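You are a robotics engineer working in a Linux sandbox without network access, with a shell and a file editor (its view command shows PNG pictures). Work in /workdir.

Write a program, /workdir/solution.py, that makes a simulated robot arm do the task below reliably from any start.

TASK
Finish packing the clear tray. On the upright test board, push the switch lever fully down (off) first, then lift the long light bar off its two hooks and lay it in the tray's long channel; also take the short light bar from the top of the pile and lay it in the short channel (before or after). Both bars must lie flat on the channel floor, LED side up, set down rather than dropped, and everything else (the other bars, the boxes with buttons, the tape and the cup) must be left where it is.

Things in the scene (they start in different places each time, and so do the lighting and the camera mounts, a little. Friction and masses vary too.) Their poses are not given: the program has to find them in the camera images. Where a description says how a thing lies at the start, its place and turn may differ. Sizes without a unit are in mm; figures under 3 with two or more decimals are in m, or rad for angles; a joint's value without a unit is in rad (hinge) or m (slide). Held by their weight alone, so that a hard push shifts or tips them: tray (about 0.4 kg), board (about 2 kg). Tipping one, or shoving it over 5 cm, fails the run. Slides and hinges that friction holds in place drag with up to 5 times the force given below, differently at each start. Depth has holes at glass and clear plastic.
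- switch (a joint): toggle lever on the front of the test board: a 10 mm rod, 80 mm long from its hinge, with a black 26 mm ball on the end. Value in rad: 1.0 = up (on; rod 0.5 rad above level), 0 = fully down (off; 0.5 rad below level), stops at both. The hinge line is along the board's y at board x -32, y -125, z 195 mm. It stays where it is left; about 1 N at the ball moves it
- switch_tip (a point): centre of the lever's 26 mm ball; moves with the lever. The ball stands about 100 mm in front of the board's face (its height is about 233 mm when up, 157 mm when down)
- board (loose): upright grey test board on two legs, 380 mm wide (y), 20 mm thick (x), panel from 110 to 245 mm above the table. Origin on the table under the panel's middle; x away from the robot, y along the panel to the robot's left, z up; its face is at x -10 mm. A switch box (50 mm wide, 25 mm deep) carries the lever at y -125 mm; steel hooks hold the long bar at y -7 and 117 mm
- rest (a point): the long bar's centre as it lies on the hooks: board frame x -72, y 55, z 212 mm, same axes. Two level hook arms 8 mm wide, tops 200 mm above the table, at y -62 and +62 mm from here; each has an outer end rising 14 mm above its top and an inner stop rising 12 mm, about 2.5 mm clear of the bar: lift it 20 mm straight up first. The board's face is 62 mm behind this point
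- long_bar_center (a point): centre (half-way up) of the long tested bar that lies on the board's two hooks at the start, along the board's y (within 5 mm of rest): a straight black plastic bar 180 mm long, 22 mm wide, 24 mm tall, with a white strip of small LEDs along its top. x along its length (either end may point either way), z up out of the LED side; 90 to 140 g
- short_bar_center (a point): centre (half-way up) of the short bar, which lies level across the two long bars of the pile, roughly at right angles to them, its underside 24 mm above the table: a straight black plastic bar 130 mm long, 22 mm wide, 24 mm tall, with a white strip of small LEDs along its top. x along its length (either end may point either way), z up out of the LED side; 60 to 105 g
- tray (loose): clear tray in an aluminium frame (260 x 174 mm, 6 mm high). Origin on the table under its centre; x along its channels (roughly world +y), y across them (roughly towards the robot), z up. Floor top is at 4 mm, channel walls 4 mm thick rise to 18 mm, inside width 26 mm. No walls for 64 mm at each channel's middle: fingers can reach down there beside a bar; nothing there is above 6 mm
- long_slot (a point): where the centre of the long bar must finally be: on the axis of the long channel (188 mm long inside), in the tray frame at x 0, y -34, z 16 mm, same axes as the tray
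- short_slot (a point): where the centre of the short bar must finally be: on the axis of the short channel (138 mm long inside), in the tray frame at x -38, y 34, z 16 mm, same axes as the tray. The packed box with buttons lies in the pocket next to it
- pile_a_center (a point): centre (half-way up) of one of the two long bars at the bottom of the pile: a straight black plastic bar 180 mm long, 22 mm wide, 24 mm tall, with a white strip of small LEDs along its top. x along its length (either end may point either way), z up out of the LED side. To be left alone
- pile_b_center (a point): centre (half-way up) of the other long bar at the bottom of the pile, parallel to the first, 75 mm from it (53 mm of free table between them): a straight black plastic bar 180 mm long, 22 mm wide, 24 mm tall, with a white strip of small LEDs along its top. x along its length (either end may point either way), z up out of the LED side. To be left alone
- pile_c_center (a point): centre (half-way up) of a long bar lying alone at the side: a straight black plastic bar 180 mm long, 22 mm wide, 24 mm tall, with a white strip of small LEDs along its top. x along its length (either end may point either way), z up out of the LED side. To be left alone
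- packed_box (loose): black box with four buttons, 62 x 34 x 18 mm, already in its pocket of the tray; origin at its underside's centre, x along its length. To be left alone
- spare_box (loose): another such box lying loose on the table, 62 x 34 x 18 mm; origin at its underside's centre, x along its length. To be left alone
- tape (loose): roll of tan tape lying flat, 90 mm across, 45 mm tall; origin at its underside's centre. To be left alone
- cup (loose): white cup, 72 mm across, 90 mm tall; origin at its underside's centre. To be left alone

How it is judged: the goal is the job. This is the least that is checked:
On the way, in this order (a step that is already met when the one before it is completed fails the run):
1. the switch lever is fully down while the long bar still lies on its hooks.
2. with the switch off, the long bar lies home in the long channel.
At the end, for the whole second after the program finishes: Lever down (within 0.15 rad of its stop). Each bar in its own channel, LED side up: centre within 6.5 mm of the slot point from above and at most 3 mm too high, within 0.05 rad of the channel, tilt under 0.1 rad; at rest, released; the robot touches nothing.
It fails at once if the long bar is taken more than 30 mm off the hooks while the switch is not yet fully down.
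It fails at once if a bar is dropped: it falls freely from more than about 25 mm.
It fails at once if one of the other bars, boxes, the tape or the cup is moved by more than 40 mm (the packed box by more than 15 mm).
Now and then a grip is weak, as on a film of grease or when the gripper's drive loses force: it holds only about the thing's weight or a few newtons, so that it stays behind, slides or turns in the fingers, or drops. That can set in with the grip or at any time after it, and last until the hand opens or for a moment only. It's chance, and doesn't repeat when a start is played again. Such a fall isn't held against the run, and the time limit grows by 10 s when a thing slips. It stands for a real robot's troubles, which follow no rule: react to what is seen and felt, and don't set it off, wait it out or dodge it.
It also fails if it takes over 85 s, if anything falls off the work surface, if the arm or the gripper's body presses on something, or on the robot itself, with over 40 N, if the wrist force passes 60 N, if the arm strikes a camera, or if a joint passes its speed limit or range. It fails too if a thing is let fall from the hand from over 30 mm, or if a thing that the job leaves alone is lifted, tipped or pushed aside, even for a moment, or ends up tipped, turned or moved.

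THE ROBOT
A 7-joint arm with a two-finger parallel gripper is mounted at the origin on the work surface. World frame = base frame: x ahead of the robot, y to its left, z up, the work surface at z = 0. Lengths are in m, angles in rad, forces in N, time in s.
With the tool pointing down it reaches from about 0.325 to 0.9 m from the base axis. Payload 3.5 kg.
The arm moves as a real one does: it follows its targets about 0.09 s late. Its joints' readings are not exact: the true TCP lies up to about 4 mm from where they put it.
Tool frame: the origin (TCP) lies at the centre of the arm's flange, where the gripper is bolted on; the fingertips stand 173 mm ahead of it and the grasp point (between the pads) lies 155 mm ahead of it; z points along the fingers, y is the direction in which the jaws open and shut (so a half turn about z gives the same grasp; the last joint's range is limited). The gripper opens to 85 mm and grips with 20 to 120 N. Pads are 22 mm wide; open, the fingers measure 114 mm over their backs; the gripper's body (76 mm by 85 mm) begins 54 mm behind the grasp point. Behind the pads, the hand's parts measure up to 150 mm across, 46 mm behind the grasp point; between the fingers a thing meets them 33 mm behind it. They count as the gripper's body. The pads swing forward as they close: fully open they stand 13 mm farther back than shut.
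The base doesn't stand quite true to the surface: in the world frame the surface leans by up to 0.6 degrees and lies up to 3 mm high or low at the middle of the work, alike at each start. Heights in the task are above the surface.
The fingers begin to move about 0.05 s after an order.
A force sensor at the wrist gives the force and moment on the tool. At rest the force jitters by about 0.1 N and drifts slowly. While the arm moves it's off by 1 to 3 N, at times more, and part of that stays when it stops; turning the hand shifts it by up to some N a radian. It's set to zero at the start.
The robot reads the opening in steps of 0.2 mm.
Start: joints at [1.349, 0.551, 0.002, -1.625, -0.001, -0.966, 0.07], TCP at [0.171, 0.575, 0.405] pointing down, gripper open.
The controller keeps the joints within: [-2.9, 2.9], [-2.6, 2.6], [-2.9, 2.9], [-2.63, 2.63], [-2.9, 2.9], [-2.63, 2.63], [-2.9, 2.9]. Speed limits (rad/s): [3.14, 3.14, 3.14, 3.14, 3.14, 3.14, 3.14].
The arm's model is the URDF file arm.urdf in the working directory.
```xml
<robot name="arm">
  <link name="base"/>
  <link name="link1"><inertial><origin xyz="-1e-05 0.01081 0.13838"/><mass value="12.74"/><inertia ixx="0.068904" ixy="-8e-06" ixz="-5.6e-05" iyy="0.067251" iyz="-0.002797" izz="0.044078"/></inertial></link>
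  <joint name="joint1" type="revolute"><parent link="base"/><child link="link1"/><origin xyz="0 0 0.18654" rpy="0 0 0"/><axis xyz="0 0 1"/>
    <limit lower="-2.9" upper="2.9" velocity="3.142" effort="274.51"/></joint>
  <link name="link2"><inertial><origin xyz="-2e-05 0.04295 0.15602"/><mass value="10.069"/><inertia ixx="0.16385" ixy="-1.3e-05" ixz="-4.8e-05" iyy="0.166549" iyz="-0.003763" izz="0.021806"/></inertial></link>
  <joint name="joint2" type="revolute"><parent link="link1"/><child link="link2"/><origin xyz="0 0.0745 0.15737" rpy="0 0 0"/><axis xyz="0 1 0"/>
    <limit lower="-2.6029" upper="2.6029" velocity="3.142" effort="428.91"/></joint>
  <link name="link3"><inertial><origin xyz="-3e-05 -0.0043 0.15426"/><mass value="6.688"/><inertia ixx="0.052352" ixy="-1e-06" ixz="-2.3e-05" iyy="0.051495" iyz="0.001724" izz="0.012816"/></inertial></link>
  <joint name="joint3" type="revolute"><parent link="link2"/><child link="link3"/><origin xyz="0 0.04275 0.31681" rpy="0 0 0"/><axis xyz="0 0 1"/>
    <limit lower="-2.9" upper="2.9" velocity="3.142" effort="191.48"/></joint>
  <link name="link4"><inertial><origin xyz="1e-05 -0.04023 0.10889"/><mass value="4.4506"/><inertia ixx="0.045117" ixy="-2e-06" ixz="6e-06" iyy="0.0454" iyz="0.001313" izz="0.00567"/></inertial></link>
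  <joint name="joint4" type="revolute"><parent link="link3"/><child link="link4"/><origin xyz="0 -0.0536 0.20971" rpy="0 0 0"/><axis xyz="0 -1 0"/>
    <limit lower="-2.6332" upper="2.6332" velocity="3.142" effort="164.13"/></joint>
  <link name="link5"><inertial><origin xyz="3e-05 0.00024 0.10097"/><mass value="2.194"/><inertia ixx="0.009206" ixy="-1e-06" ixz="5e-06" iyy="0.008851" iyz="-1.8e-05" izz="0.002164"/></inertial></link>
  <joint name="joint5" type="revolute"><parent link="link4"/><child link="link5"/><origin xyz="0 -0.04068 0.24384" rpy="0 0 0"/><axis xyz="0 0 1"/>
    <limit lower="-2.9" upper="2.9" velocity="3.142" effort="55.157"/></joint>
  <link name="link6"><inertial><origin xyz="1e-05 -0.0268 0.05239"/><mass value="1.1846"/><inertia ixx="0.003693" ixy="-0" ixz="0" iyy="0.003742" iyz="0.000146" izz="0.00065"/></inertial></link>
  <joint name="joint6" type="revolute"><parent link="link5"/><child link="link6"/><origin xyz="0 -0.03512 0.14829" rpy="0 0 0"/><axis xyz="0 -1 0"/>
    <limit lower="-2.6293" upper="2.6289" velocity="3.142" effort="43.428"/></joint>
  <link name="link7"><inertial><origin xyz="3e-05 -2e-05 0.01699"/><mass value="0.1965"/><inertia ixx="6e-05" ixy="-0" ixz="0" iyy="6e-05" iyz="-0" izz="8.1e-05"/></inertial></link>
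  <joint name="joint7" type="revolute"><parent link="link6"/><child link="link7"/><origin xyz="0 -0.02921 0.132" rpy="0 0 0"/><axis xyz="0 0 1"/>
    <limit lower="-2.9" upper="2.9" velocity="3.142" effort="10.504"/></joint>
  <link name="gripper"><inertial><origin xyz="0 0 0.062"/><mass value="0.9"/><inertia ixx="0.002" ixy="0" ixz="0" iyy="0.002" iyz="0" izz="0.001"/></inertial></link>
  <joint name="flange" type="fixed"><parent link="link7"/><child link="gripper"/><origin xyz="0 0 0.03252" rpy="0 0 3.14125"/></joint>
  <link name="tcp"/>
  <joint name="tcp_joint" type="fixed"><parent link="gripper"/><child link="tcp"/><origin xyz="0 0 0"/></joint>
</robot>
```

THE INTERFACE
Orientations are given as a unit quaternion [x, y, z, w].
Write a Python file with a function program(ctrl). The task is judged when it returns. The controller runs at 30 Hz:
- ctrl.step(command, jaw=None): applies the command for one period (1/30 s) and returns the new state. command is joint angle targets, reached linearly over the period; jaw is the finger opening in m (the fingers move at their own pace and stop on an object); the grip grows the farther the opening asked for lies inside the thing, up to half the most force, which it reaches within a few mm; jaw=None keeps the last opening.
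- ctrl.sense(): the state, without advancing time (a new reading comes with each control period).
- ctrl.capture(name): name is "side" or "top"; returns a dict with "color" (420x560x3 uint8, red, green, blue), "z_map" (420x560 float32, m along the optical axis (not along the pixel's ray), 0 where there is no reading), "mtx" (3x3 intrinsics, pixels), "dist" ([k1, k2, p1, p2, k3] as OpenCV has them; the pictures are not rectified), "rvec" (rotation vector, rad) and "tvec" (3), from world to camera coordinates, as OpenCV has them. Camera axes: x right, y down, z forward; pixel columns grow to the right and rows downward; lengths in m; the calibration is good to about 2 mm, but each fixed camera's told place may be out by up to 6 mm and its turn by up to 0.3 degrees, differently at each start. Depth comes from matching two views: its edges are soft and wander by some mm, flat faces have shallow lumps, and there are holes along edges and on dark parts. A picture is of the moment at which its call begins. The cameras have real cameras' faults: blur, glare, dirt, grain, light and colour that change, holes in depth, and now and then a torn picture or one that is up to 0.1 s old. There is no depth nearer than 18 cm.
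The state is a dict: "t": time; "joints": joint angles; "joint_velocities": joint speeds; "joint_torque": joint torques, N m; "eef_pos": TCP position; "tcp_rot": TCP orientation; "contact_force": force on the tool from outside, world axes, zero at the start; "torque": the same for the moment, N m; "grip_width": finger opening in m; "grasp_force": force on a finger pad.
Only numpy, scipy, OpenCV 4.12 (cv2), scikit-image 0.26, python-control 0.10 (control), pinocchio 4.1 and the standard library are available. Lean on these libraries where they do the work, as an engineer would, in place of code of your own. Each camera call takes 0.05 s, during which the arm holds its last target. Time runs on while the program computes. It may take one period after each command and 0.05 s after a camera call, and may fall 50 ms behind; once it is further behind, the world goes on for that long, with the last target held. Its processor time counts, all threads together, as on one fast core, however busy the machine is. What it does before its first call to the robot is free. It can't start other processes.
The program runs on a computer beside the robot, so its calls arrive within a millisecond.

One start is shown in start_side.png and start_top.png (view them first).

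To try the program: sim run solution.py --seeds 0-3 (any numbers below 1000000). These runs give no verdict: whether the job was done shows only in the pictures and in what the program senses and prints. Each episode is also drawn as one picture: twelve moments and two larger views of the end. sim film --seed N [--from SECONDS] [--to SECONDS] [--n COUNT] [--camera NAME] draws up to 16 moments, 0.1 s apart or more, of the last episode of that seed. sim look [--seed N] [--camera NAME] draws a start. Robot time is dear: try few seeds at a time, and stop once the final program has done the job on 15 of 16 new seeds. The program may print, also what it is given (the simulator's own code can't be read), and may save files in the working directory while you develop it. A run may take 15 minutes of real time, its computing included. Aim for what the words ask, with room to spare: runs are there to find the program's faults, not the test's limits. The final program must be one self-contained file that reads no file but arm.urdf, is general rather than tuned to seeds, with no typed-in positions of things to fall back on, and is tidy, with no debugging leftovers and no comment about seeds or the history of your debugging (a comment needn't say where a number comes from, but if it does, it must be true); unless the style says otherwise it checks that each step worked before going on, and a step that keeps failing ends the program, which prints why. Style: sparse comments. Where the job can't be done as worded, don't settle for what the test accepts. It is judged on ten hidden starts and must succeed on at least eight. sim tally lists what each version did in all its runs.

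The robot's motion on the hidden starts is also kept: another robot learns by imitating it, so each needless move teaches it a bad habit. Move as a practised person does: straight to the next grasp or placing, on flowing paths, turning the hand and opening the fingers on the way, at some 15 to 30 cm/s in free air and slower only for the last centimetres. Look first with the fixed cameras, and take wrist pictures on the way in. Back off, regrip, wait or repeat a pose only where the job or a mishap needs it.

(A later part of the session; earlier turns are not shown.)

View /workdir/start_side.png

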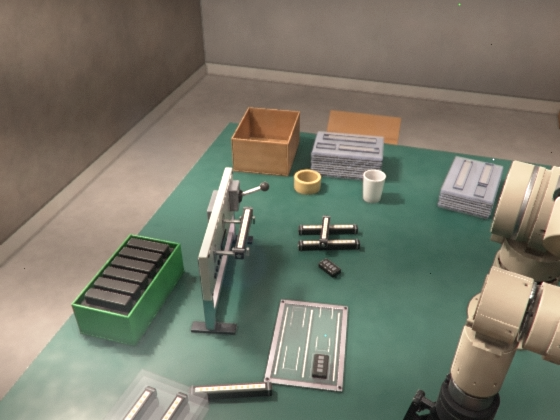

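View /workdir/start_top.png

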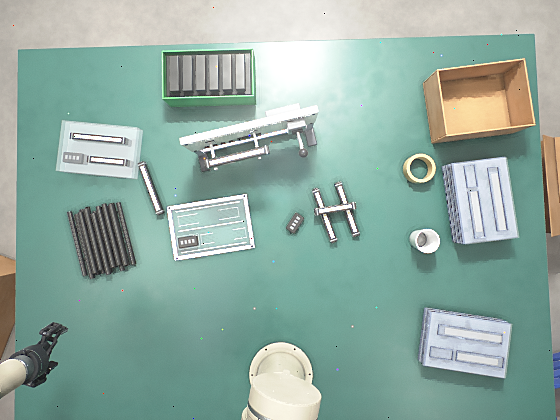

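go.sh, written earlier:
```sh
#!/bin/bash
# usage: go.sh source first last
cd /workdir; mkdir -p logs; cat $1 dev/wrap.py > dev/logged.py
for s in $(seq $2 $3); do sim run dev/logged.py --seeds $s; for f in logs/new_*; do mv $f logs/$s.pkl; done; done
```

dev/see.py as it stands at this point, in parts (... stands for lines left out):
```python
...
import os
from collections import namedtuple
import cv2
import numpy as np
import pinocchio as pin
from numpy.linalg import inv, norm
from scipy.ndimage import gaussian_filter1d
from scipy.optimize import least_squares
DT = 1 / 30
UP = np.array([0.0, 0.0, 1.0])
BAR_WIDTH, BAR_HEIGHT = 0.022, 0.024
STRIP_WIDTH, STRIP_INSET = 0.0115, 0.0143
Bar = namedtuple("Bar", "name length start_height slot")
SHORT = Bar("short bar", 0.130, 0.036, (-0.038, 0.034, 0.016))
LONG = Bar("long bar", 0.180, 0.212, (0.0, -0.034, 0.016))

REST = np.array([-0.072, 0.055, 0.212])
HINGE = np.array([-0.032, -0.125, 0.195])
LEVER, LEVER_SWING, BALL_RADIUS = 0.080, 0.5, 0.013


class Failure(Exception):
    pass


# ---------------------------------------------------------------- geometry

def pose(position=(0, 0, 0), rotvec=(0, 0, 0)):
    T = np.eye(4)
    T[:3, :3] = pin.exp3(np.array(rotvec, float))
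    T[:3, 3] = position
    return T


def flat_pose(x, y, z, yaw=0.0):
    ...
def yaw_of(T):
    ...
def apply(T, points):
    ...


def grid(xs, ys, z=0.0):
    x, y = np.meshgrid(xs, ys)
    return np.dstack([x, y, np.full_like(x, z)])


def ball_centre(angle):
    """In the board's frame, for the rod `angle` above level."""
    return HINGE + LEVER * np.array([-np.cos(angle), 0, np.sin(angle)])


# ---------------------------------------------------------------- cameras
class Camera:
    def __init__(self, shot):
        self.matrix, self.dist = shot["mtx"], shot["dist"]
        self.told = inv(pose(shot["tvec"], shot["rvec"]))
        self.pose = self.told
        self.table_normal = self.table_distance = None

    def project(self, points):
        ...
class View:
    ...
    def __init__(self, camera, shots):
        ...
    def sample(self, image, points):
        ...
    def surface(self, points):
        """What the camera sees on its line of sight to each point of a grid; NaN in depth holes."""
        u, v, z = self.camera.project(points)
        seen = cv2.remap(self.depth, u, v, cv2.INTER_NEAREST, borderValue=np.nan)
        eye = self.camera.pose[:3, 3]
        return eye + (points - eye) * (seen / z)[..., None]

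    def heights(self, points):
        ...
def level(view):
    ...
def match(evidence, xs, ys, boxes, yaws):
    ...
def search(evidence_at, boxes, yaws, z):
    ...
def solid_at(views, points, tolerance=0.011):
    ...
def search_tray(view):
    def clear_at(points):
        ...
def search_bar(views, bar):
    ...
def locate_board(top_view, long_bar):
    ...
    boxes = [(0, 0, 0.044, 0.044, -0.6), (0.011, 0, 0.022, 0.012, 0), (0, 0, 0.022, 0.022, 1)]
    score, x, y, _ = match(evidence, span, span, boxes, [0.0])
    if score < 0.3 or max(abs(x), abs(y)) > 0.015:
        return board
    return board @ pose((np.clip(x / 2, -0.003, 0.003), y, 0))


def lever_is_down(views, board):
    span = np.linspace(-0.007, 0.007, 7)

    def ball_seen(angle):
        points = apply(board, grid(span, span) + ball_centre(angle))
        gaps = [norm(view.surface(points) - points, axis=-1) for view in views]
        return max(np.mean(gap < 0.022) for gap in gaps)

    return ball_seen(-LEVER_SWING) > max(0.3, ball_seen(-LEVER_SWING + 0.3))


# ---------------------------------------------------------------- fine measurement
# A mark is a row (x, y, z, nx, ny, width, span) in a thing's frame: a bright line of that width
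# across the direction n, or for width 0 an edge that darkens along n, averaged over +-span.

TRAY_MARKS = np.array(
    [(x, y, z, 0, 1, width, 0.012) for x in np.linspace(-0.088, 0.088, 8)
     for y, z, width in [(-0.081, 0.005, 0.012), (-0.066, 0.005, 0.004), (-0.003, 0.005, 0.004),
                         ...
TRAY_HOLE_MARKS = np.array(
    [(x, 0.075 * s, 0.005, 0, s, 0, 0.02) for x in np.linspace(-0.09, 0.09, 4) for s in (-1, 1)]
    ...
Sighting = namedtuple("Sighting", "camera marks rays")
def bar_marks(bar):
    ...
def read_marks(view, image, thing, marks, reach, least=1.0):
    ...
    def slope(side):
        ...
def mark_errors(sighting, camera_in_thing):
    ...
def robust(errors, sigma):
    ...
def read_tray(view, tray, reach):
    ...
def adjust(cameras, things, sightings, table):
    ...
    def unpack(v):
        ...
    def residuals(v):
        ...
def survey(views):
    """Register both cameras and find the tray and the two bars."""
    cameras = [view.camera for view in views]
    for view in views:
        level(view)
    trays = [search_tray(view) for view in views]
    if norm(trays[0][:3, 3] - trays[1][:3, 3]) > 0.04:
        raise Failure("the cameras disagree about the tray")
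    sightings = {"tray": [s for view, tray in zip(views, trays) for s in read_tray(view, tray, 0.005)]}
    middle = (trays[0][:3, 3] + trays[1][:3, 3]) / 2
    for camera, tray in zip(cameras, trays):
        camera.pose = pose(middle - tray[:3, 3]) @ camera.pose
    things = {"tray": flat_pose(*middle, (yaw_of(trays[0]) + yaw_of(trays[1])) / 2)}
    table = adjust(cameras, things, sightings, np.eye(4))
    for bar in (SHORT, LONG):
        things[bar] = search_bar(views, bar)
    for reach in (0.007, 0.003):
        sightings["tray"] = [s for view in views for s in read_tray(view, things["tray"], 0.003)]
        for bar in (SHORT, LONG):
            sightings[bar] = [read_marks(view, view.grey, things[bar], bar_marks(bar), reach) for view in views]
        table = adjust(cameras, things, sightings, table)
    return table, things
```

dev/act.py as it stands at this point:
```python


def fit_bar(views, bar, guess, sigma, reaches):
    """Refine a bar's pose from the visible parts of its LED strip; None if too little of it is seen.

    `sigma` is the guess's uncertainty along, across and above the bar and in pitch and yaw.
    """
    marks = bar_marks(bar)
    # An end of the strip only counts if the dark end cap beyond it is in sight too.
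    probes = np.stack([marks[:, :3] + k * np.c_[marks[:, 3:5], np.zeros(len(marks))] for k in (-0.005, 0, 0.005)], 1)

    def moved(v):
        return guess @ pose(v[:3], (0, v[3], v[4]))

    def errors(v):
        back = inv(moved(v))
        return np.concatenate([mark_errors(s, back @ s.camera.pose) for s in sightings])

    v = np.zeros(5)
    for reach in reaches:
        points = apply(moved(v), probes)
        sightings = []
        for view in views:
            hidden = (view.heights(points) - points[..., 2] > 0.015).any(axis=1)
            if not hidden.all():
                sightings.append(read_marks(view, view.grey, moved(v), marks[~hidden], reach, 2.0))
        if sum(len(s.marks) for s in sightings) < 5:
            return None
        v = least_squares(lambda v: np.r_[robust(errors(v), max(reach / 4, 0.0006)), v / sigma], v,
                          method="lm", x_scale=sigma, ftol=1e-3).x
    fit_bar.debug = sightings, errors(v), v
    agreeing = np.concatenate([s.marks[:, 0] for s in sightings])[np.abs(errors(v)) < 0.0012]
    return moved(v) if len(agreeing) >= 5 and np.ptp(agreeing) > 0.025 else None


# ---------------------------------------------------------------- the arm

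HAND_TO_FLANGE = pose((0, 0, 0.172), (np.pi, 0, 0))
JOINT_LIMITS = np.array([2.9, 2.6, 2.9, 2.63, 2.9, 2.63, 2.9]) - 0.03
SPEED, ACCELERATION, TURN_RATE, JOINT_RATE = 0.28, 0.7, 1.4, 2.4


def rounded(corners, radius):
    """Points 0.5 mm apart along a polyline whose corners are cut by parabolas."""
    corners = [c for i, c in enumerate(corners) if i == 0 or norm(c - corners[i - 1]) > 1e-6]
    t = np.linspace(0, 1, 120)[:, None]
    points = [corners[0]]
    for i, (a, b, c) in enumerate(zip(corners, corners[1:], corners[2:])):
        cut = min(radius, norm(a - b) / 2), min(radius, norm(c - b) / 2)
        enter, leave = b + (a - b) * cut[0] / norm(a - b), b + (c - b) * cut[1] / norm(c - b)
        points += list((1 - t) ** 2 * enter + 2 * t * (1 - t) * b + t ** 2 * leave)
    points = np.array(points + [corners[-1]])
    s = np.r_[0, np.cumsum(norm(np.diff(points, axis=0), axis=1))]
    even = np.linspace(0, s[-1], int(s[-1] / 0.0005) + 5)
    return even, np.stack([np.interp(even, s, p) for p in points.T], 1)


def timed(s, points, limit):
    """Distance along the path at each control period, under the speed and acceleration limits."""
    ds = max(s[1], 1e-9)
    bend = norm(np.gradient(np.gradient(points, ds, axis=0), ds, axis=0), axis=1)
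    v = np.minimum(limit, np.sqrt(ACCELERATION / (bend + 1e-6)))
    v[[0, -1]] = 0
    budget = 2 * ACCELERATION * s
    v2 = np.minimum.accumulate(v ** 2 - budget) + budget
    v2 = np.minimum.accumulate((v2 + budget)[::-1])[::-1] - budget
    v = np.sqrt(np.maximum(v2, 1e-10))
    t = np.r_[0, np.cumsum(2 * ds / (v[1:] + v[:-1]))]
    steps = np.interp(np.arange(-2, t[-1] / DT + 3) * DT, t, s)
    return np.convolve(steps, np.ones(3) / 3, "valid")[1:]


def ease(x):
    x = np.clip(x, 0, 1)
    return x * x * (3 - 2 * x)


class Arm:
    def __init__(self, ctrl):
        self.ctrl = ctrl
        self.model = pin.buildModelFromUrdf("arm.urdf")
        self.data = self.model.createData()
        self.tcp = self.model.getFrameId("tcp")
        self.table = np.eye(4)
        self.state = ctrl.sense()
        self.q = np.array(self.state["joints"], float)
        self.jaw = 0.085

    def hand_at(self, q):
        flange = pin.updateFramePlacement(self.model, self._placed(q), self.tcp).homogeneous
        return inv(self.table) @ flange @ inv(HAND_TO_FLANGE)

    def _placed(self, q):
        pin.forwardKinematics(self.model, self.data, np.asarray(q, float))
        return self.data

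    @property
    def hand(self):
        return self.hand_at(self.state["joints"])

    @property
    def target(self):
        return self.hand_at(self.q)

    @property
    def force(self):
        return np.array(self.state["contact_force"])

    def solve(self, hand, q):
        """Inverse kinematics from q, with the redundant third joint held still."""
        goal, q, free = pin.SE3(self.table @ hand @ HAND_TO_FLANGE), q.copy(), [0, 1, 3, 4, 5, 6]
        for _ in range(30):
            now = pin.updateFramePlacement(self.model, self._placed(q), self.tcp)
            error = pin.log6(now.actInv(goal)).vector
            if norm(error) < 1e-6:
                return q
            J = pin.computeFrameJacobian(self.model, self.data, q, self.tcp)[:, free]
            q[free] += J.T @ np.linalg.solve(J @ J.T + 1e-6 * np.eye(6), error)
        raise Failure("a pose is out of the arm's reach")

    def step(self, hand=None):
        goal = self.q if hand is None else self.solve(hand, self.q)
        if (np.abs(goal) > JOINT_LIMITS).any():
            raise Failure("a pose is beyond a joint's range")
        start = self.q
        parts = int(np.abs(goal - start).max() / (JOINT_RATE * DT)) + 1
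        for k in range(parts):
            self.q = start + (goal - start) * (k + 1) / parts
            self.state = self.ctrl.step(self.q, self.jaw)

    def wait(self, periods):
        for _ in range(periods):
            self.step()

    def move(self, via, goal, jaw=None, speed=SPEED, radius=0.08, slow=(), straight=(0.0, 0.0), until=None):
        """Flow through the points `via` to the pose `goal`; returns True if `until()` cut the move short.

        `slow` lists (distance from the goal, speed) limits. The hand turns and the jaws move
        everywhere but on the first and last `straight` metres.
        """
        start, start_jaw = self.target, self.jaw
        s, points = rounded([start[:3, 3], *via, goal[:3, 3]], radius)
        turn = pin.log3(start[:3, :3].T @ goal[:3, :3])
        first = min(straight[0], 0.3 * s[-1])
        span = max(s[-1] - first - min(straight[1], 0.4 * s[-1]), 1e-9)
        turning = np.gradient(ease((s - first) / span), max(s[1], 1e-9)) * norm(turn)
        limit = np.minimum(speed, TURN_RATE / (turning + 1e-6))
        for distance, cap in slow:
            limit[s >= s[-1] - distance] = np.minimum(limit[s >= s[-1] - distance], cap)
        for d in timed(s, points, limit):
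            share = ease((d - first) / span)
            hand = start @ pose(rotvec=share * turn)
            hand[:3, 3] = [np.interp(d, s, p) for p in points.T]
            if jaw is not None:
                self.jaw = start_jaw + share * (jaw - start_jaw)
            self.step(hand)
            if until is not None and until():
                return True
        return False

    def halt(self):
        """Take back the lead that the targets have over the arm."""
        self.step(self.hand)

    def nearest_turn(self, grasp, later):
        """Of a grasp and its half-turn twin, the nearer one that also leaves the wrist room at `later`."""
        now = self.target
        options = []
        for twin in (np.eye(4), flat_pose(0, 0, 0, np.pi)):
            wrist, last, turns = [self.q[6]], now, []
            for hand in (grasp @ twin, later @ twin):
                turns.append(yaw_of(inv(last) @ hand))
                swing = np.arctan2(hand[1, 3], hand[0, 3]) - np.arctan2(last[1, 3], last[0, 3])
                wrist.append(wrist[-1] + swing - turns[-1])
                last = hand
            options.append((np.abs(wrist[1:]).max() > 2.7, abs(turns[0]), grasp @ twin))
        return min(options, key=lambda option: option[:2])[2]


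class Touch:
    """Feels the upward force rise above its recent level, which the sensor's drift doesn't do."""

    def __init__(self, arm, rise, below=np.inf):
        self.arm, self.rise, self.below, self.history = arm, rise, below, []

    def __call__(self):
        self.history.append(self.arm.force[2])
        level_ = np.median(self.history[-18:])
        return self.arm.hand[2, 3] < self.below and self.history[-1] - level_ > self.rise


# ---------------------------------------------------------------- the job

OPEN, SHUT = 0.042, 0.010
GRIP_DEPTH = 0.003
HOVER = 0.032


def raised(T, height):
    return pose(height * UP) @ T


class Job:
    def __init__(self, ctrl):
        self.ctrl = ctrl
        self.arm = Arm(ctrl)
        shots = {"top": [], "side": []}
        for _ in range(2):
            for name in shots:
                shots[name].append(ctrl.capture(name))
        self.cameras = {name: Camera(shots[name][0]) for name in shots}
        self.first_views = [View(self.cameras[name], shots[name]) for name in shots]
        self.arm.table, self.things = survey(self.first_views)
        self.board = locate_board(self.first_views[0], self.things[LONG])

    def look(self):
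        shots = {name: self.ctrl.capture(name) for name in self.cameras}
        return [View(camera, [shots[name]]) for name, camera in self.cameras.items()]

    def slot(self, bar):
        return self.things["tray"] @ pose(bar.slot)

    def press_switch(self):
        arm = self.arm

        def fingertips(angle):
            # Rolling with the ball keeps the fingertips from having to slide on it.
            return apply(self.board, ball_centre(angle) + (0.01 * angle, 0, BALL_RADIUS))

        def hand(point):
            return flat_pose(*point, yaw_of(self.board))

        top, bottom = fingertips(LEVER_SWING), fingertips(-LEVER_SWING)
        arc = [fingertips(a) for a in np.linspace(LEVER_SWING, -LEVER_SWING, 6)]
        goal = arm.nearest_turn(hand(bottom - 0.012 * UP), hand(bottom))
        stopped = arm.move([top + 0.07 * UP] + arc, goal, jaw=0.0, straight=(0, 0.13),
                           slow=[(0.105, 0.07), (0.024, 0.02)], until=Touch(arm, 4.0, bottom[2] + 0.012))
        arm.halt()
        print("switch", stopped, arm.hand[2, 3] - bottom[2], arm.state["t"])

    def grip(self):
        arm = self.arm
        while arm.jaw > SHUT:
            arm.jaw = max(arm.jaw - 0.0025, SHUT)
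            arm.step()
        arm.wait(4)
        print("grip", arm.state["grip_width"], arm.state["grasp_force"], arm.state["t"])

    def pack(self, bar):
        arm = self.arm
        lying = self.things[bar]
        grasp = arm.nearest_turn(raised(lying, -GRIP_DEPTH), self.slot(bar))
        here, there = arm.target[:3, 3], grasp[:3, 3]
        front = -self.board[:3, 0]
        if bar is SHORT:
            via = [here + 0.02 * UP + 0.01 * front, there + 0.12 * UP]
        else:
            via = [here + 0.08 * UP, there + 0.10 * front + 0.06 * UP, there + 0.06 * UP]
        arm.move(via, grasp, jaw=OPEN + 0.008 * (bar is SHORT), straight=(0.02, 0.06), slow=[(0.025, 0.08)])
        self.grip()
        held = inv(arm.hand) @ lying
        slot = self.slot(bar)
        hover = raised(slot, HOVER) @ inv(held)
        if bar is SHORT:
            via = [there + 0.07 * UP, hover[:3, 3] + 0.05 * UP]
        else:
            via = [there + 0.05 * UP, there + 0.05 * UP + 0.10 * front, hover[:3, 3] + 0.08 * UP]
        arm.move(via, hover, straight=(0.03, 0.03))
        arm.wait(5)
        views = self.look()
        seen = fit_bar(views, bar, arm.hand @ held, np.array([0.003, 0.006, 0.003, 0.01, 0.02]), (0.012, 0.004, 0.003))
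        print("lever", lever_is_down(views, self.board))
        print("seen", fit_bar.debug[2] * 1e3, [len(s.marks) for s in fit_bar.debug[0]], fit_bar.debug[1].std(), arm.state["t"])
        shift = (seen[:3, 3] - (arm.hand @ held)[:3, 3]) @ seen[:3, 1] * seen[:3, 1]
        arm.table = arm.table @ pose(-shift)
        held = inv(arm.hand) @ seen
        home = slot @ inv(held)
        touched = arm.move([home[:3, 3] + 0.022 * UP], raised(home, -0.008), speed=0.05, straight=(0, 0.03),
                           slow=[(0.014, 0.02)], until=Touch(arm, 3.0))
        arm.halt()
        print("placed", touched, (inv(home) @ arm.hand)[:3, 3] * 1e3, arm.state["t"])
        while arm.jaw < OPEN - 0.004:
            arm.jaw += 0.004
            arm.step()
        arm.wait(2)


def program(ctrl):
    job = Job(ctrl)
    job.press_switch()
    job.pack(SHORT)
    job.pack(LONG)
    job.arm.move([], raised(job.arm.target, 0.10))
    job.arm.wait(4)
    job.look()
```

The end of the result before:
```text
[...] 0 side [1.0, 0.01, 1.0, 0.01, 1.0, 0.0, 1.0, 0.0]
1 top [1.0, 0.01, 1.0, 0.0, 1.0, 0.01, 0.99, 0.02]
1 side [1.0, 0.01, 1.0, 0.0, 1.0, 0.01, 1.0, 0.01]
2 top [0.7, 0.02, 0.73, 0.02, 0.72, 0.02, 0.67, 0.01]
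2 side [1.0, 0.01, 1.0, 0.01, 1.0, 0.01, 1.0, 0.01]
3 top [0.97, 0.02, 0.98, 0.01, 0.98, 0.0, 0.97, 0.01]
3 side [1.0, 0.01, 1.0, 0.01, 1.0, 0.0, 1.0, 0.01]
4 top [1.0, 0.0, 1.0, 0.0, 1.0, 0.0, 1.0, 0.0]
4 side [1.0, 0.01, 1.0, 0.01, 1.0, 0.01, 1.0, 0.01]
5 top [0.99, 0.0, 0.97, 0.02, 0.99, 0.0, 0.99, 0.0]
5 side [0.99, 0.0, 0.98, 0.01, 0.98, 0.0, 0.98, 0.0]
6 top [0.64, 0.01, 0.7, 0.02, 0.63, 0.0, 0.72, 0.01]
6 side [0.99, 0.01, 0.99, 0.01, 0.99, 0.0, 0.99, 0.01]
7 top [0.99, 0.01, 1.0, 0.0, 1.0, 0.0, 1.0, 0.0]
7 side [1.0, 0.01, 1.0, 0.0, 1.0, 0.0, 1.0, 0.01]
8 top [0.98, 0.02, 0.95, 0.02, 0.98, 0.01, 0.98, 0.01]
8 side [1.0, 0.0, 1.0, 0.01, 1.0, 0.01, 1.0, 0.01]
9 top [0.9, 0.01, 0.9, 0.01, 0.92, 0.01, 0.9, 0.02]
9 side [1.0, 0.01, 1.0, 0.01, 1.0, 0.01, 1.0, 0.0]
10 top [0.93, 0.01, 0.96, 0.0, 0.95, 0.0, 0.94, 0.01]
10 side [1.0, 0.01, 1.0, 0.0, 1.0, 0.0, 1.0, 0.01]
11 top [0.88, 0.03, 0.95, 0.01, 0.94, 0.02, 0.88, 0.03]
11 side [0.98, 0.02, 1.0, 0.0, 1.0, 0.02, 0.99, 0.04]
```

```bash
cd /workdir; python - <<'E'
see=open('dev/see.py').read()
act=open('dev/act.py').read()
def rep(s,a,b):
    assert s.count(a)==1,a
    return s.replace(a,b)
see=rep(see,"import os\n","")
see=rep(see,'''class Failure(Exception):
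    pass
''','''class Failure(Exception):
    """The job can't go on."""


class Mishap(Exception):
    """A bar has to be found and picked up again."""
''')
see=rep(see,'''def ball_centre''','''def raised(T, height):
    return pose(height * UP) @ T


def within(points, bar, where, margin):
    half = np.array([bar.length, BAR_WIDTH, BAR_HEIGHT]) / 2
    return (np.abs(apply(inv(where), points)) < half + margin).all(axis=-1)


def ball_centre''')
see=rep(see,'''        self.table_normal = self.table_distance = None
''','''        self.table_normal = self.table_distance = None
        self.depth_scale = 1.0
''')
see=rep(see,"(seen / z)","(seen * self.camera.depth_scale / z)")
see=rep(see,'''        table = adjust(cameras, things, sightings, table)
    return''','''        table = adjust(cameras, things, sightings, table)
    for thing in (SHORT, LONG):
        if sum(len(s.marks) for s in sightings[thing]) < 10:
            raise Failure(f"no LED strip shows on the {thing.name}")
    for camera in cameras:
        camera.depth_scale = camera.pose[2, 3] / camera.table_distance
    return''')
a=see.index('def lever_is_down');b=see.index('# ---------------------------------------------------------------- fine')
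see=see[:a]+'''def lever_angle(views, board):
    """The rod's angle above level that best explains the depth around the ball; None if it is hidden."""
    span = np.linspace(-0.008, 0.008, 9)
    angles = np.linspace(-LEVER_SWING, LEVER_SWING, 21)
    support = []
    for angle in angles:
        points = apply(board, grid(span, span) + ball_centre(angle))
        seen = np.array([view.surface(points) for view in views])
        centre = apply(board, ball_centre(angle))
        outward = np.array([view.camera.pose[:3, 3] - centre for view in views])
        facing = np.einsum("vijk,vk->vij", seen - centre, outward) > 0
        fits = np.exp(-((norm(seen - centre, axis=-1) - BALL_RADIUS) / 0.006) ** 2)
        support.append(np.nansum(fits * facing) / span.size ** 2)
    return angles[np.argmax(support)] if max(support) > 0.3 else None


def search_tilt(views, bar, guess, lifts):
    """The guess, pitched and lifted so that its top face best fits the depth."""
    top = grid(np.linspace(-0.46, 0.46, 21) * bar.length, np.linspace(-0.006, 0.006, 3), BAR_HEIGHT / 2).reshape(-1, 3)
    options = [guess @ pose((0, 0, lift), (0, pitch, 0)) for pitch in np.linspace(-0.8, 0.8, 33) for lift in lifts]
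    points = np.array([apply(option, top) for option in options])
    gaps = np.array([view.heights(points) - points[..., 2] for view in views])
    return options[np.nansum(np.exp(-(gaps / 0.005) ** 2), axis=(0, 2)).argmax()]


'''+see[b:]
bars='''

def track_tray(views, tray):
    """The tray's pose refitted to new views."""
    for reach in (0.006, 0.003):
        sightings = [read_marks(view, view.grey, tray, TRAY_MARKS, reach) for view in views]

        def residuals(v):
            back = inv(tray @ flat_pose(v[0], v[1], 0, v[2]))
            errors = [robust(mark_errors(s, back @ s.camera.pose), 0.0007) for s in sightings]
            return np.concatenate(errors + [v / (0.003, 0.003, 0.02)])

        v = least_squares(residuals, np.zeros(3), method="lm", x_scale=0.003, ftol=1e-3).x
        tray = tray @ flat_pose(v[0], v[1], 0, v[2])
        if norm(v * (1, 1, 0.1)) < 0.002:
            break
    return tray


def fit_bar(views, bar, guess, sigma, least=6):
    """Refine a bar's pose from the visible parts of its LED strip; None if fewer than `least` marks agree.

    `sigma` is the guess's uncertainty along, across and above the bar and in pitch and yaw.
    """
    marks, sigma = bar_marks(bar), np.array(sigma)
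    normals = np.c_[marks[:, 3:5], np.zeros(len(marks))]
    probes = np.stack([marks[:, :3] + k * normals for k in (-0.004, 0, 0.004)], axis=1)

    def moved(v):
        return guess @ pose(v[:3], (0, v[3], v[4]))

    def errors(v):
        back = inv(moved(v))
        return np.concatenate([mark_errors(s, back @ s.camera.pose) for s in sightings])

    def residuals(v):
        above = apply(inv(moved(v)), top_face)[:, 2] - BAR_HEIGHT / 2
        return np.r_[robust(errors(v), max(reach / 4, 0.0006)), robust(above, 0.005), v / sigma]

    v = np.zeros(5)
    for reach in (0.012, 0.005, 0.003):
        points = apply(moved(v), probes)
        sightings, top_face = [], []
        for view in views:
            seen = view.surface(points)
            gaps = seen[..., 2] - points[..., 2]
            open_to_view = ~(gaps > 0.02).any(axis=1)
            top_face += list(seen[:, 1][open_to_view & (np.abs(gaps[:, 1]) < 0.012) & (marks[:, 5] > 0)])
            if open_to_view.any():
                sightings.append(read_marks(view, view.grey, moved(v), marks[open_to_view], reach, 2.0))
        if sum(len(s.marks) for s in sightings) < least or len(top_face) < 3:
            return None
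        v = least_squares(residuals, v, method="lm", x_scale=sigma, ftol=1e-3).x
    agreeing = np.concatenate([s.marks[:, 0] for s in sightings])[np.abs(errors(v)) < 0.0012]
    return moved(v) if len(agreeing) >= least and np.ptp(agreeing) > 0.025 else None


def locate_bar(views, bar, guess):
    """A bar near where it should be, though it may have slid or tilted; None if it isn't there."""
    tilted = search_tilt(views, bar, guess, np.arange(-0.018, 0.0181, 0.003))
    change = inv(guess) @ tilted
    if abs(change[2, 3]) < 0.005 and abs(change[2, 0]) < 0.06:
        return fit_bar(views, bar, guess, (0.003, 0.006, 0.003, 0.02, 0.02))
    return fit_bar(views, bar, tilted, (0.008, 0.006, 0.005, 0.05, 0.03))


def search_fallen(views, first_views, bar, start, ignore):
    """A rough pose of the bar among the points that are new since the first views, or where it started."""
    cell = 0.003
    xs, ys = np.arange(0.24, 0.9, cell), np.arange(-0.5, 0.55, cell)
    rays = grid(np.arange(0.24, 1.0, 0.002), np.arange(-0.55, 0.55, 0.002), 0.02)
    clouds = []
    for view, first in zip(views, first_views):
        now, before = view.surface(rays), np.nan_to_num(first.heights(rays))
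        fresh = (now[..., 2] > np.maximum(before, 0) + 0.012) | within(now, bar, start, 0.004)
        clouds.append(now[fresh & (now[..., 2] < 0.26)])
    points = np.concatenate(clouds)
    points = points[~ignore(points)]
    edges = [np.append(a, a[-1] + cell) - cell / 2 for a in (ys, xs)]
    filled = np.histogram2d(points[:, 1], points[:, 0], edges)[0] > 0
    boxes = [(0, 0, bar.length + 0.03, BAR_WIDTH + 0.03, -0.4), (0, 0, bar.length, BAR_WIDTH, 1)]
    score, x, y, yaw = match(np.where(filled, 1, -1), xs, ys, boxes, np.arange(0, np.pi, 0.06))
    if score < 0.35:
        return None
    heights = points[within(points * (1, 1, 0), bar, flat_pose(x, y, 0, yaw), -0.004), 2]
    guess = flat_pose(x, y, np.median(heights) - BAR_HEIGHT / 2, yaw)
    return search_tilt(views, bar, guess, np.arange(-0.015, 0.0151, 0.003))


'''
arm=act[act.index('# ---------------------------------------------------------------- the arm'):act.index('# ---------------------------------------------------------------- the job')]
arm=rep(arm,"0.28, 0.7, 1.4, 2.4","0.28, 0.7, 1.7, 2.4")
a=arm.index('    def hand_at');b=arm.index('    @property\n    def hand(')
arm=arm[:a]+'''    def flange_at(self, q):
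        pin.forwardKinematics(self.model, self.data, np.asarray(q, float))
        return pin.updateFramePlacement(self.model, self.data, self.tcp)

    def hand_at(self, q):
        return inv(self.table) @ self.flange_at(q).homogeneous @ inv(HAND_TO_FLANGE)

    def recalibrate(self, error):
        """Account for the hand standing `error` away from where the joints put it."""
        self.table = self.table @ pose(-error)

'''+arm[b:]
arm=rep(arm,'''            now = pin.updateFramePlacement(self.model, self._placed(q), self.tcp)
            error = pin.log6(now.actInv(goal)).vector''','''            error = pin.log6(self.flange_at(q).actInv(goal)).vector''')
arm=rep(arm,"for i, (a, b, c) in enumerate(zip(corners, corners[1:], corners[2:])):","for a, b, c in zip(corners, corners[1:], corners[2:]):")
arm=rep(arm,'''        level_ = np.median(self.history[-18:])
        return self.arm.hand[2, 3] < self.below and self.history[-1] - level_ > self.rise''','''        return self.arm.hand[2, 3] < self.below and self.history[-1] - np.median(self.history[-18:]) > self.rise''')
job='''# ---------------------------------------------------------------- the job

OPEN, SHUT = 0.040, 0.010
GRIP_DEPTH = 0.003
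HOVER = 0.030
ATTEMPTS = 4


class Job:
    def __init__(self, ctrl):
        self.ctrl = ctrl
        self.arm = Arm(ctrl)
        shots = {"top": [], "side": []}
        for _ in range(2):
            for name in shots:
                shots[name].append(ctrl.capture(name))
        self.cameras = {name: Camera(shots[name][0]) for name in shots}
        self.first_views = self.views = [View(self.cameras[name], shots[name]) for name in shots]
        self.arm.table, things = survey(self.first_views)
        self.tray = things.pop("tray")
        self.starts, self.lying = things, dict(things)
        self.board = locate_board(self.first_views[0], things[LONG])
        self.parked = self.arm.target
        self.hand_seen = False

    def look(self):
        shots = {name: self.ctrl.capture(name) for name in self.cameras}
        self.views = [View(camera, [shots[name]]) for name, camera in self.cameras.items()]
        return self.views

    def look_at_tray(self):
        """A tray that seems to have moved is looked at twice, in case the picture was at fault."""
        for _ in range(2):
            tray = track_tray(self.look(), self.tray)
            change = inv(self.tray) @ tray
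            if abs(change[0, 3]) < 0.0015 and abs(change[1, 3]) + 0.09 * abs(yaw_of(change)) < 0.0008:
                return self.views
        print("the tray has moved")
        self.tray = tray
        return self.views

    def slot(self, bar):
        return self.tray @ pose(bar.slot)

    def is_home(self, bar, where):
        error = inv(self.slot(bar)) @ where
        return (np.abs(error[:3, 3]) < (0.0055, 0.003, 0.004)).all() and np.abs(error[1:3, 0]).max() < 0.04

    def holding(self):
        return abs(self.arm.state["grip_width"] - BAR_WIDTH) < 0.005

    def route(self, start, goal):
        """Corners of a path that leaves and arrives vertically, clear of the lever and the hooks."""
        out = -self.board[:3, 0]
        if goal[2] > 0.15 > start[2]:
            return [start + 0.08 * UP, goal + 0.10 * out + 0.06 * UP, goal + 0.06 * UP]
        if start[2] > 0.15 > goal[2] and apply(inv(self.board), start)[0] > REST[0] - 0.02:
            return [start + 0.05 * UP, start + 0.05 * UP + 0.10 * out, goal + 0.08 * UP]
        if start[2] > 0.15 > goal[2]:
            return [start + 0.02 * UP + 0.01 * out, goal + 0.12 * UP]
        height = max(start[2], goal[2]) + 0.045
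        a, b = (apply(inv(self.board), (*p[:2], height)) for p in (start, goal))
        corners = [a, b]
        if min(a[1], b[1]) < HINGE[1] < max(a[1], b[1]):
            passing = a + (b - a) * (HINGE[1] - a[1]) / (b[1] - a[1])
            clear = ball_centre(-LEVER_SWING)[0] - 0.10
            if passing[0] > clear:
                corners.insert(1, (clear - 0.01, HINGE[1], height))
        return list(apply(self.board, corners))

    def press_switch(self):
        arm = self.arm

        def fingertips(angle):
            # Rolling with the ball keeps the fingertips from having to slide on it.
            return apply(self.board, ball_centre(angle) + (0.01 * angle, 0, BALL_RADIUS))

        arc = [fingertips(angle) for angle in np.linspace(LEVER_SWING, -LEVER_SWING, 6)]
        bottom = arc[-1]
        beyond = flat_pose(*(bottom - 0.011 * UP), yaw_of(self.board))
        here = arm.target[:3, 3]
        rise = [np.r_[here[:2], arc[0][2]]] if here[2] < 0.15 else []
        stopped = arm.move(rise + [arc[0] + 0.07 * UP] + arc, arm.nearest_turn(beyond, beyond), jaw=0.0,
                           straight=(0.03 * len(rise), 0.13), slow=[(0.105, 0.08), (0.019, 0.018)],
                           until=Touch(arm, 3.0, bottom[2] + 0.009))
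        error = bottom[2] - arm.hand[2, 3]
        arm.halt()
        print("DBG switch", stopped, round(error * 1e3, 1), arm.state["t"])
        if stopped and abs(error) < 0.008 and not self.hand_seen:
            arm.recalibrate(np.clip(error, -0.005, 0.005) * UP)
        return stopped

    def ensure_switch_off(self, felt_stop):
        for _ in range(3):
            angle = lever_angle(self.views, self.board)
            print("DBG lever", angle)
            if felt_stop if angle is None else angle < -LEVER_SWING + 0.12:
                return
            print("the lever is not down: pressing it again")
            felt_stop = self.press_switch()
            here = self.arm.target
            self.arm.move([here[:3, 3] + 0.03 * UP], pose(0.04 * UP - 0.14 * self.board[:3, 0]) @ here)
            self.look()
        raise Failure("the lever won't go down")

    def close_jaws(self):
        """Close, giving way to the first finger that meets something firm."""
        arm = self.arm
        hand, rest = arm.target, None
        while arm.jaw > SHUT:
            arm.jaw = max(arm.jaw - (0.0012 if 0.018 < arm.jaw < 0.026 else 0.003), SHUT)
            if arm.jaw > 0.034 or rest is None:
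                rest = arm.force
            elif arm.state["grip_width"] > BAR_WIDTH + 0.001:
                push = (arm.force - rest) @ hand[:3, 1]
                hand = hand @ pose((0, 0.0005 * np.sign(push) * (abs(push) > 2.0), 0))
            arm.step(hand)
        arm.wait(1)

    def open_jaws(self, width=OPEN):
        while self.arm.jaw < width:
            self.arm.jaw = min(self.arm.jaw + 0.006, width)
            self.arm.step()

    def pick(self, bar, first_try):
        """Grip the bar about its middle; returns its pose in the hand."""
        arm, lying = self.arm, self.lying[bar]
        grasp = arm.nearest_turn(lying @ pose(-GRIP_DEPTH * UP), self.slot(bar))
        here, there = arm.target[:3, 3], grasp[:3, 3]
        via = [] if norm(here[:2] - there[:2]) < 0.008 else self.route(here, there)
        if first_try:
            slow, guard = [(0.025, 0.07)], Touch(arm, 7.0, there[2] + 0.025)
        else:
            slow, guard = [(0.03, 0.03)], Touch(arm, 4.0, there[2] + 0.03)
        width = OPEN if self.hand_seen else OPEN + 0.012
        if arm.move(via, grasp, jaw=width, straight=(0.02, 0.06), slow=slow, until=guard):
            arm.halt()
            if arm.hand[2, 3] > there[2] + 0.008:
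                raise Mishap("the fingers met something on the way down")
        for _ in range(2):
            self.close_jaws()
            print("DBG grip", arm.state["grip_width"], arm.state["grasp_force"], arm.state["t"], (inv(grasp) @ arm.target)[:3, 3] * 1e3)
            if not self.holding():
                raise Mishap("the grip missed")
            if arm.state["grasp_force"] > 15:
                return inv(arm.hand) @ lying
            print(f"weak grip on the {bar.name}: gripping again")
            self.open_jaws(OPEN - 0.008)
            arm.wait(3)
        raise Mishap("the grip stays weak")

    def carry(self, bar, held):
        arm = self.arm
        hover = raised(self.slot(bar), HOVER) @ inv(held)
        bump = Touch(arm, 8.0, hover[2, 3] + 0.03)
        leaving = arm.hand[:3, 3]

        def trouble():
            return bump() and norm(arm.hand[:3, 3] - leaving) > 0.03 or not self.holding()

        if arm.move(self.route(arm.target[:3, 3], hover[:3, 3]), hover, straight=(0.03, 0.03), until=trouble):
            arm.halt()

    def insert(self, bar, held):
        """Measure the held bar against the tray, then lower it until it is felt on the channel's floor."""
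        arm = self.arm
        for _ in range(ATTEMPTS):
            if not self.holding():
                raise Mishap("it slipped out of the fingers")
            arm.wait(4)
            expected = arm.hand @ held
            seen = locate_bar(self.look_at_tray(), bar, expected)
            if seen is None:
                print(f"the {bar.name} is hard to see in the hand: looking again")
                continue
            change = inv(expected) @ seen
            print("DBG seen", change[:3, 3] * 1e3, pin.log3(change[:3, :3]) * 1e3, arm.state["t"])
            # The jaws centre the bar, so an offset across it is the hand's own.
            arm.recalibrate(change[1, 3] * seen[:3, 1])
            self.hand_seen = True
            held = inv(arm.hand) @ seen
            home = self.slot(bar) @ inv(held)
            if abs(change[2, 0]) > 0.06 or norm(arm.hand[:2, 3] - home[:2, 3]) > 0.015:
                print(f"the {bar.name} has shifted in the fingers: realigning")
                arm.move([], raised(home, HOVER), speed=0.1)
                continue
            touch = Touch(arm, 3.0)
            arm.move([home[:3, 3] + 0.02 * UP], raised(home, -0.006), speed=0.06, straight=(0, 0.026),
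                     slow=[(0.023, 0.03), (0.009, 0.014)], until=lambda: touch() or not self.holding())
            height = arm.hand[2, 3] - home[2, 3]
            arm.halt()
            print("DBG placed", (inv(home) @ arm.hand)[:3, 3] * 1e3, arm.state["t"])
            if height < 0.005:
                return
            if self.holding():
                print(f"the {bar.name} met the channel's rim: trying again")
                arm.move([], raised(home, HOVER), speed=0.1)
        if self.holding():
            raise Failure(f"the {bar.name} won't go into its channel")
        raise Mishap("it slipped out of the fingers")

    def release(self, bar):
        self.open_jaws()
        self.lying[bar] = self.slot(bar)
        seen = locate_bar(self.look(), bar, self.slot(bar))
        print("DBG home", None if seen is None else (inv(self.slot(bar)) @ seen)[:3, 3] * 1e3)
        if seen is None or not self.is_home(bar, seen):
            raise Mishap("it doesn't lie home in its channel")

    def find(self, bar):
        """Where the bar lies after a mishap: first where it last lay, else anywhere, with the arm aside."""
        arm = self.arm
        self.open_jaws()
        arm.wait(6)
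        seen = locate_bar(self.look_at_tray(), bar, self.lying[bar])
        if seen is not None and norm(seen[:3, 3] - self.lying[bar][:3, 3]) < 0.006:
            return seen
        other = LONG if bar is SHORT else SHORT

        def known(points):
            hand = apply(inv(arm.hand), points)
            return (within(points, other, self.lying[other], 0.007)
                    | (norm(hand[:, :2], axis=1) < 0.09) & (hand[:, 2] > -0.01))

        here = arm.target
        aside = flat_pose(*(self.tray[:2, 3] + (-0.10, 0.22)), 0.2, yaw_of(here))
        arm.move([np.r_[here[:2, 3], max(here[2, 3] + 0.05, 0.14)]], aside, straight=(0.04, 0))
        arm.wait(4)
        rough = search_fallen(self.look_at_tray(), self.first_views, bar, self.starts[bar], known)
        if rough is None:
            raise Failure(f"the {bar.name} is nowhere to be seen")
        sigma = (0.008, 0.006, 0.004, 0.04, 0.05)
        if fit_bar(self.views[:1], bar, rough, sigma, least=len(bar_marks(bar)) // 2) is None:
            raise Failure(f"the {bar.name} has fallen over and its LED side isn't up")
        seen = fit_bar(self.views, bar, rough, sigma)
        return rough if seen is None else seen

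    def pack(self, bar, first_try=True):
        for _ in range(ATTEMPTS):
            try:
                if not first_try:
                    self.lying[bar] = self.find(bar)
                    if self.is_home(bar, self.lying[bar]):
                        return
                held = self.pick(bar, first_try)
                self.carry(bar, held)
                self.insert(bar, held)
                self.release(bar)
                return
            except Mishap as mishap:
                print(f"{bar.name}: {mishap}", self.arm.state["t"])
                first_try = False
        raise Failure(f"the {bar.name} could not be packed")

    def misplaced(self):
        views = self.look_at_tray()
        seen = {bar: locate_bar(views, bar, self.slot(bar)) for bar in (SHORT, LONG)}
        print("DBG final", [None if s is None else (inv(self.slot(b)) @ s)[:3, 3] * 1e3 for b, s in seen.items()], lever_angle(views, self.board))
        return [bar for bar, where in seen.items() if where is None or not self.is_home(bar, where)]

    def run(self):
        felt_stop = self.press_switch()
        self.pack(SHORT)
        self.ensure_switch_off(felt_stop)
        self.pack(LONG)
        self.arm.move([], raised(self.arm.target, 0.09))
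        for bar in self.misplaced():
            self.pack(bar, first_try=False)
            self.arm.move([], raised(self.arm.target, 0.09))


def program(ctrl):
    try:
        Job(ctrl).run()
        print("done: the switch is off and both bars are in the tray")
    except Failure as failure:
        print(f"stopped: {failure}")
'''
open('dev/cur.py','w').write(see+bars+arm+job)
E
dev/go.sh dev/cur.py 8 11 | grep -v -e drawn -e printed -e '1 run'
```

```text
seed 8: ran (21.95 s, 0.28 s of it while the program computed)
  peaks (forces smoothed over 0.04 s; joint_speed as a share of its limit): {'wrist_N': 14.71, 'joint_speed': 0.46}
    DBG switch True 2.1 5.8333
    DBG grip 0.020592 59.16314363479614 8.6333 [-0. -0.  0.]
    DBG seen [-1.16 -0.06  0.69] [ -0.     6.74 -12.39] 11.3
    DBG placed [ 0.04 -0.07  0.88] 12.4333
    DBG home [0.84 0.25 0.73]
    DBG lever -0.5
    DBG grip 0.020592 58.7475460767746 15.8 [-0.   0.5 -0. ]
    DBG seen [-0.32 -0.29  0.3 ] [ 0.    7.95 -0.71] 18.2333
    DBG placed [0.06 0.09 0.41] 19.4
    DBG home [ 0.53 -0.09  0.92]
    DBG final [array([1.01, 0.18, 0.51]), array([ 0.9 , -0.16,  0.5 ])] -0.5
    done: the switch is off and both bars are in the tray
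seed 9: ran (21.37 s, 0.27 s of it while the program computed)
  peaks (forces smoothed over 0.04 s; joint_speed as a share of its limit): {'wrist_N': 13.47, 'joint_speed': 0.55}
    DBG switch True -0.5 5.9167
    DBG grip 0.020592 59.05454993247986 8.5833 [-0. -0.  0.]
    DBG seen [ 1.31 -4.53  0.31] [ 0.   -0.43  3.35] 10.75
    DBG placed [-0.14 -0.06  0.5 ] 11.9167
    DBG home [-0.53  0.1  -0.72]
    DBG lever -0.5
    DBG grip 0.020592 59.03580129146576 15.25 [-0. -0.  0.]
    DBG seen [-1.3   0.59 -0.13] [-0.   13.27  3.68] 17.65
    DBG placed [-0.03  0.05  0.2 ] 18.8167
    DBG home [ 1.   -0.13 -0.22]
    DBG final [array([-0.24, -0.03, -0.82]), array([ 1.16, -0.24, -0.68])] -0.5
    done: the switch is off and both bars are in the tray
seed 10: ran (21.15 s, 0.25 s of it while the program computed)
  peaks (forces smoothed over 0.04 s; joint_speed as a share of its limit): {'wrist_N': 13.07, 'joint_speed': 0.59}
    DBG switch True -0.1 5.55
    DBG grip 0.020592 59.20126140117645 8.3167 [0. 0. 0.]
    DBG seen [-0.56 -0.47  1.22] [-0.    8.61 -0.8 ] 10.6833
    DBG placed [0.26 0.05 0.13] 11.8833
    DBG home [ 0.19  0.39 -0.59]
    DBG lever -0.5
    DBG grip 0.020592 59.186970591545105 15.15 [-0.  0.  0.]
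    DBG seen [ 1.23  0.62 -0.11] [-0.    4.32 -0.59] 17.4167
    DBG placed [ 0.16 -0.15 -0.36] 18.65
    DBG home [ 0.22 -0.02 -0.68]
    DBG final [array([ 0.72,  0.25, -0.74]), array([-0.  , -0.06, -0.48])] -0.5
    done: the switch is off and both bars are in the tray
seed 11: ran (21.62 s, 0.28 s of it while the program computed)
  peaks (forces smoothed over 0.04 s; joint_speed as a share of its limit): {'wrist_N': 13.65, 'joint_speed': 0.57}
    DBG switch True 1.4 5.7667
    DBG grip 0.020592 59.218992590904236 8.5 [0. 0. 0.]
    DBG seen [ 0.03 -0.47  2.03] [ 0.    4.48 -6.39] 10.9333
    DBG placed [ 0.02 -0.08  1.69] 12.0333
    DBG home [-1.46 -0.46 -0.64]
    DBG lever -0.5
    DBG grip 0.020592 59.10537242889404 15.3667 [-0.  0.  0.]
    DBG seen [-0.31  0.1  -0.45] [-0.    1.28 -7.3 ] 17.8333
    DBG placed [-0.07 -0.35 -0.58] 19.0667
    DBG home [ 1.31 -0.08  1.34]
    DBG final [array([-0.44, -0.36, -0.1 ]), array([ 1.67, -0.22,  0.42])] -0.5
    done: the switch is off and both bars are in the tray
```

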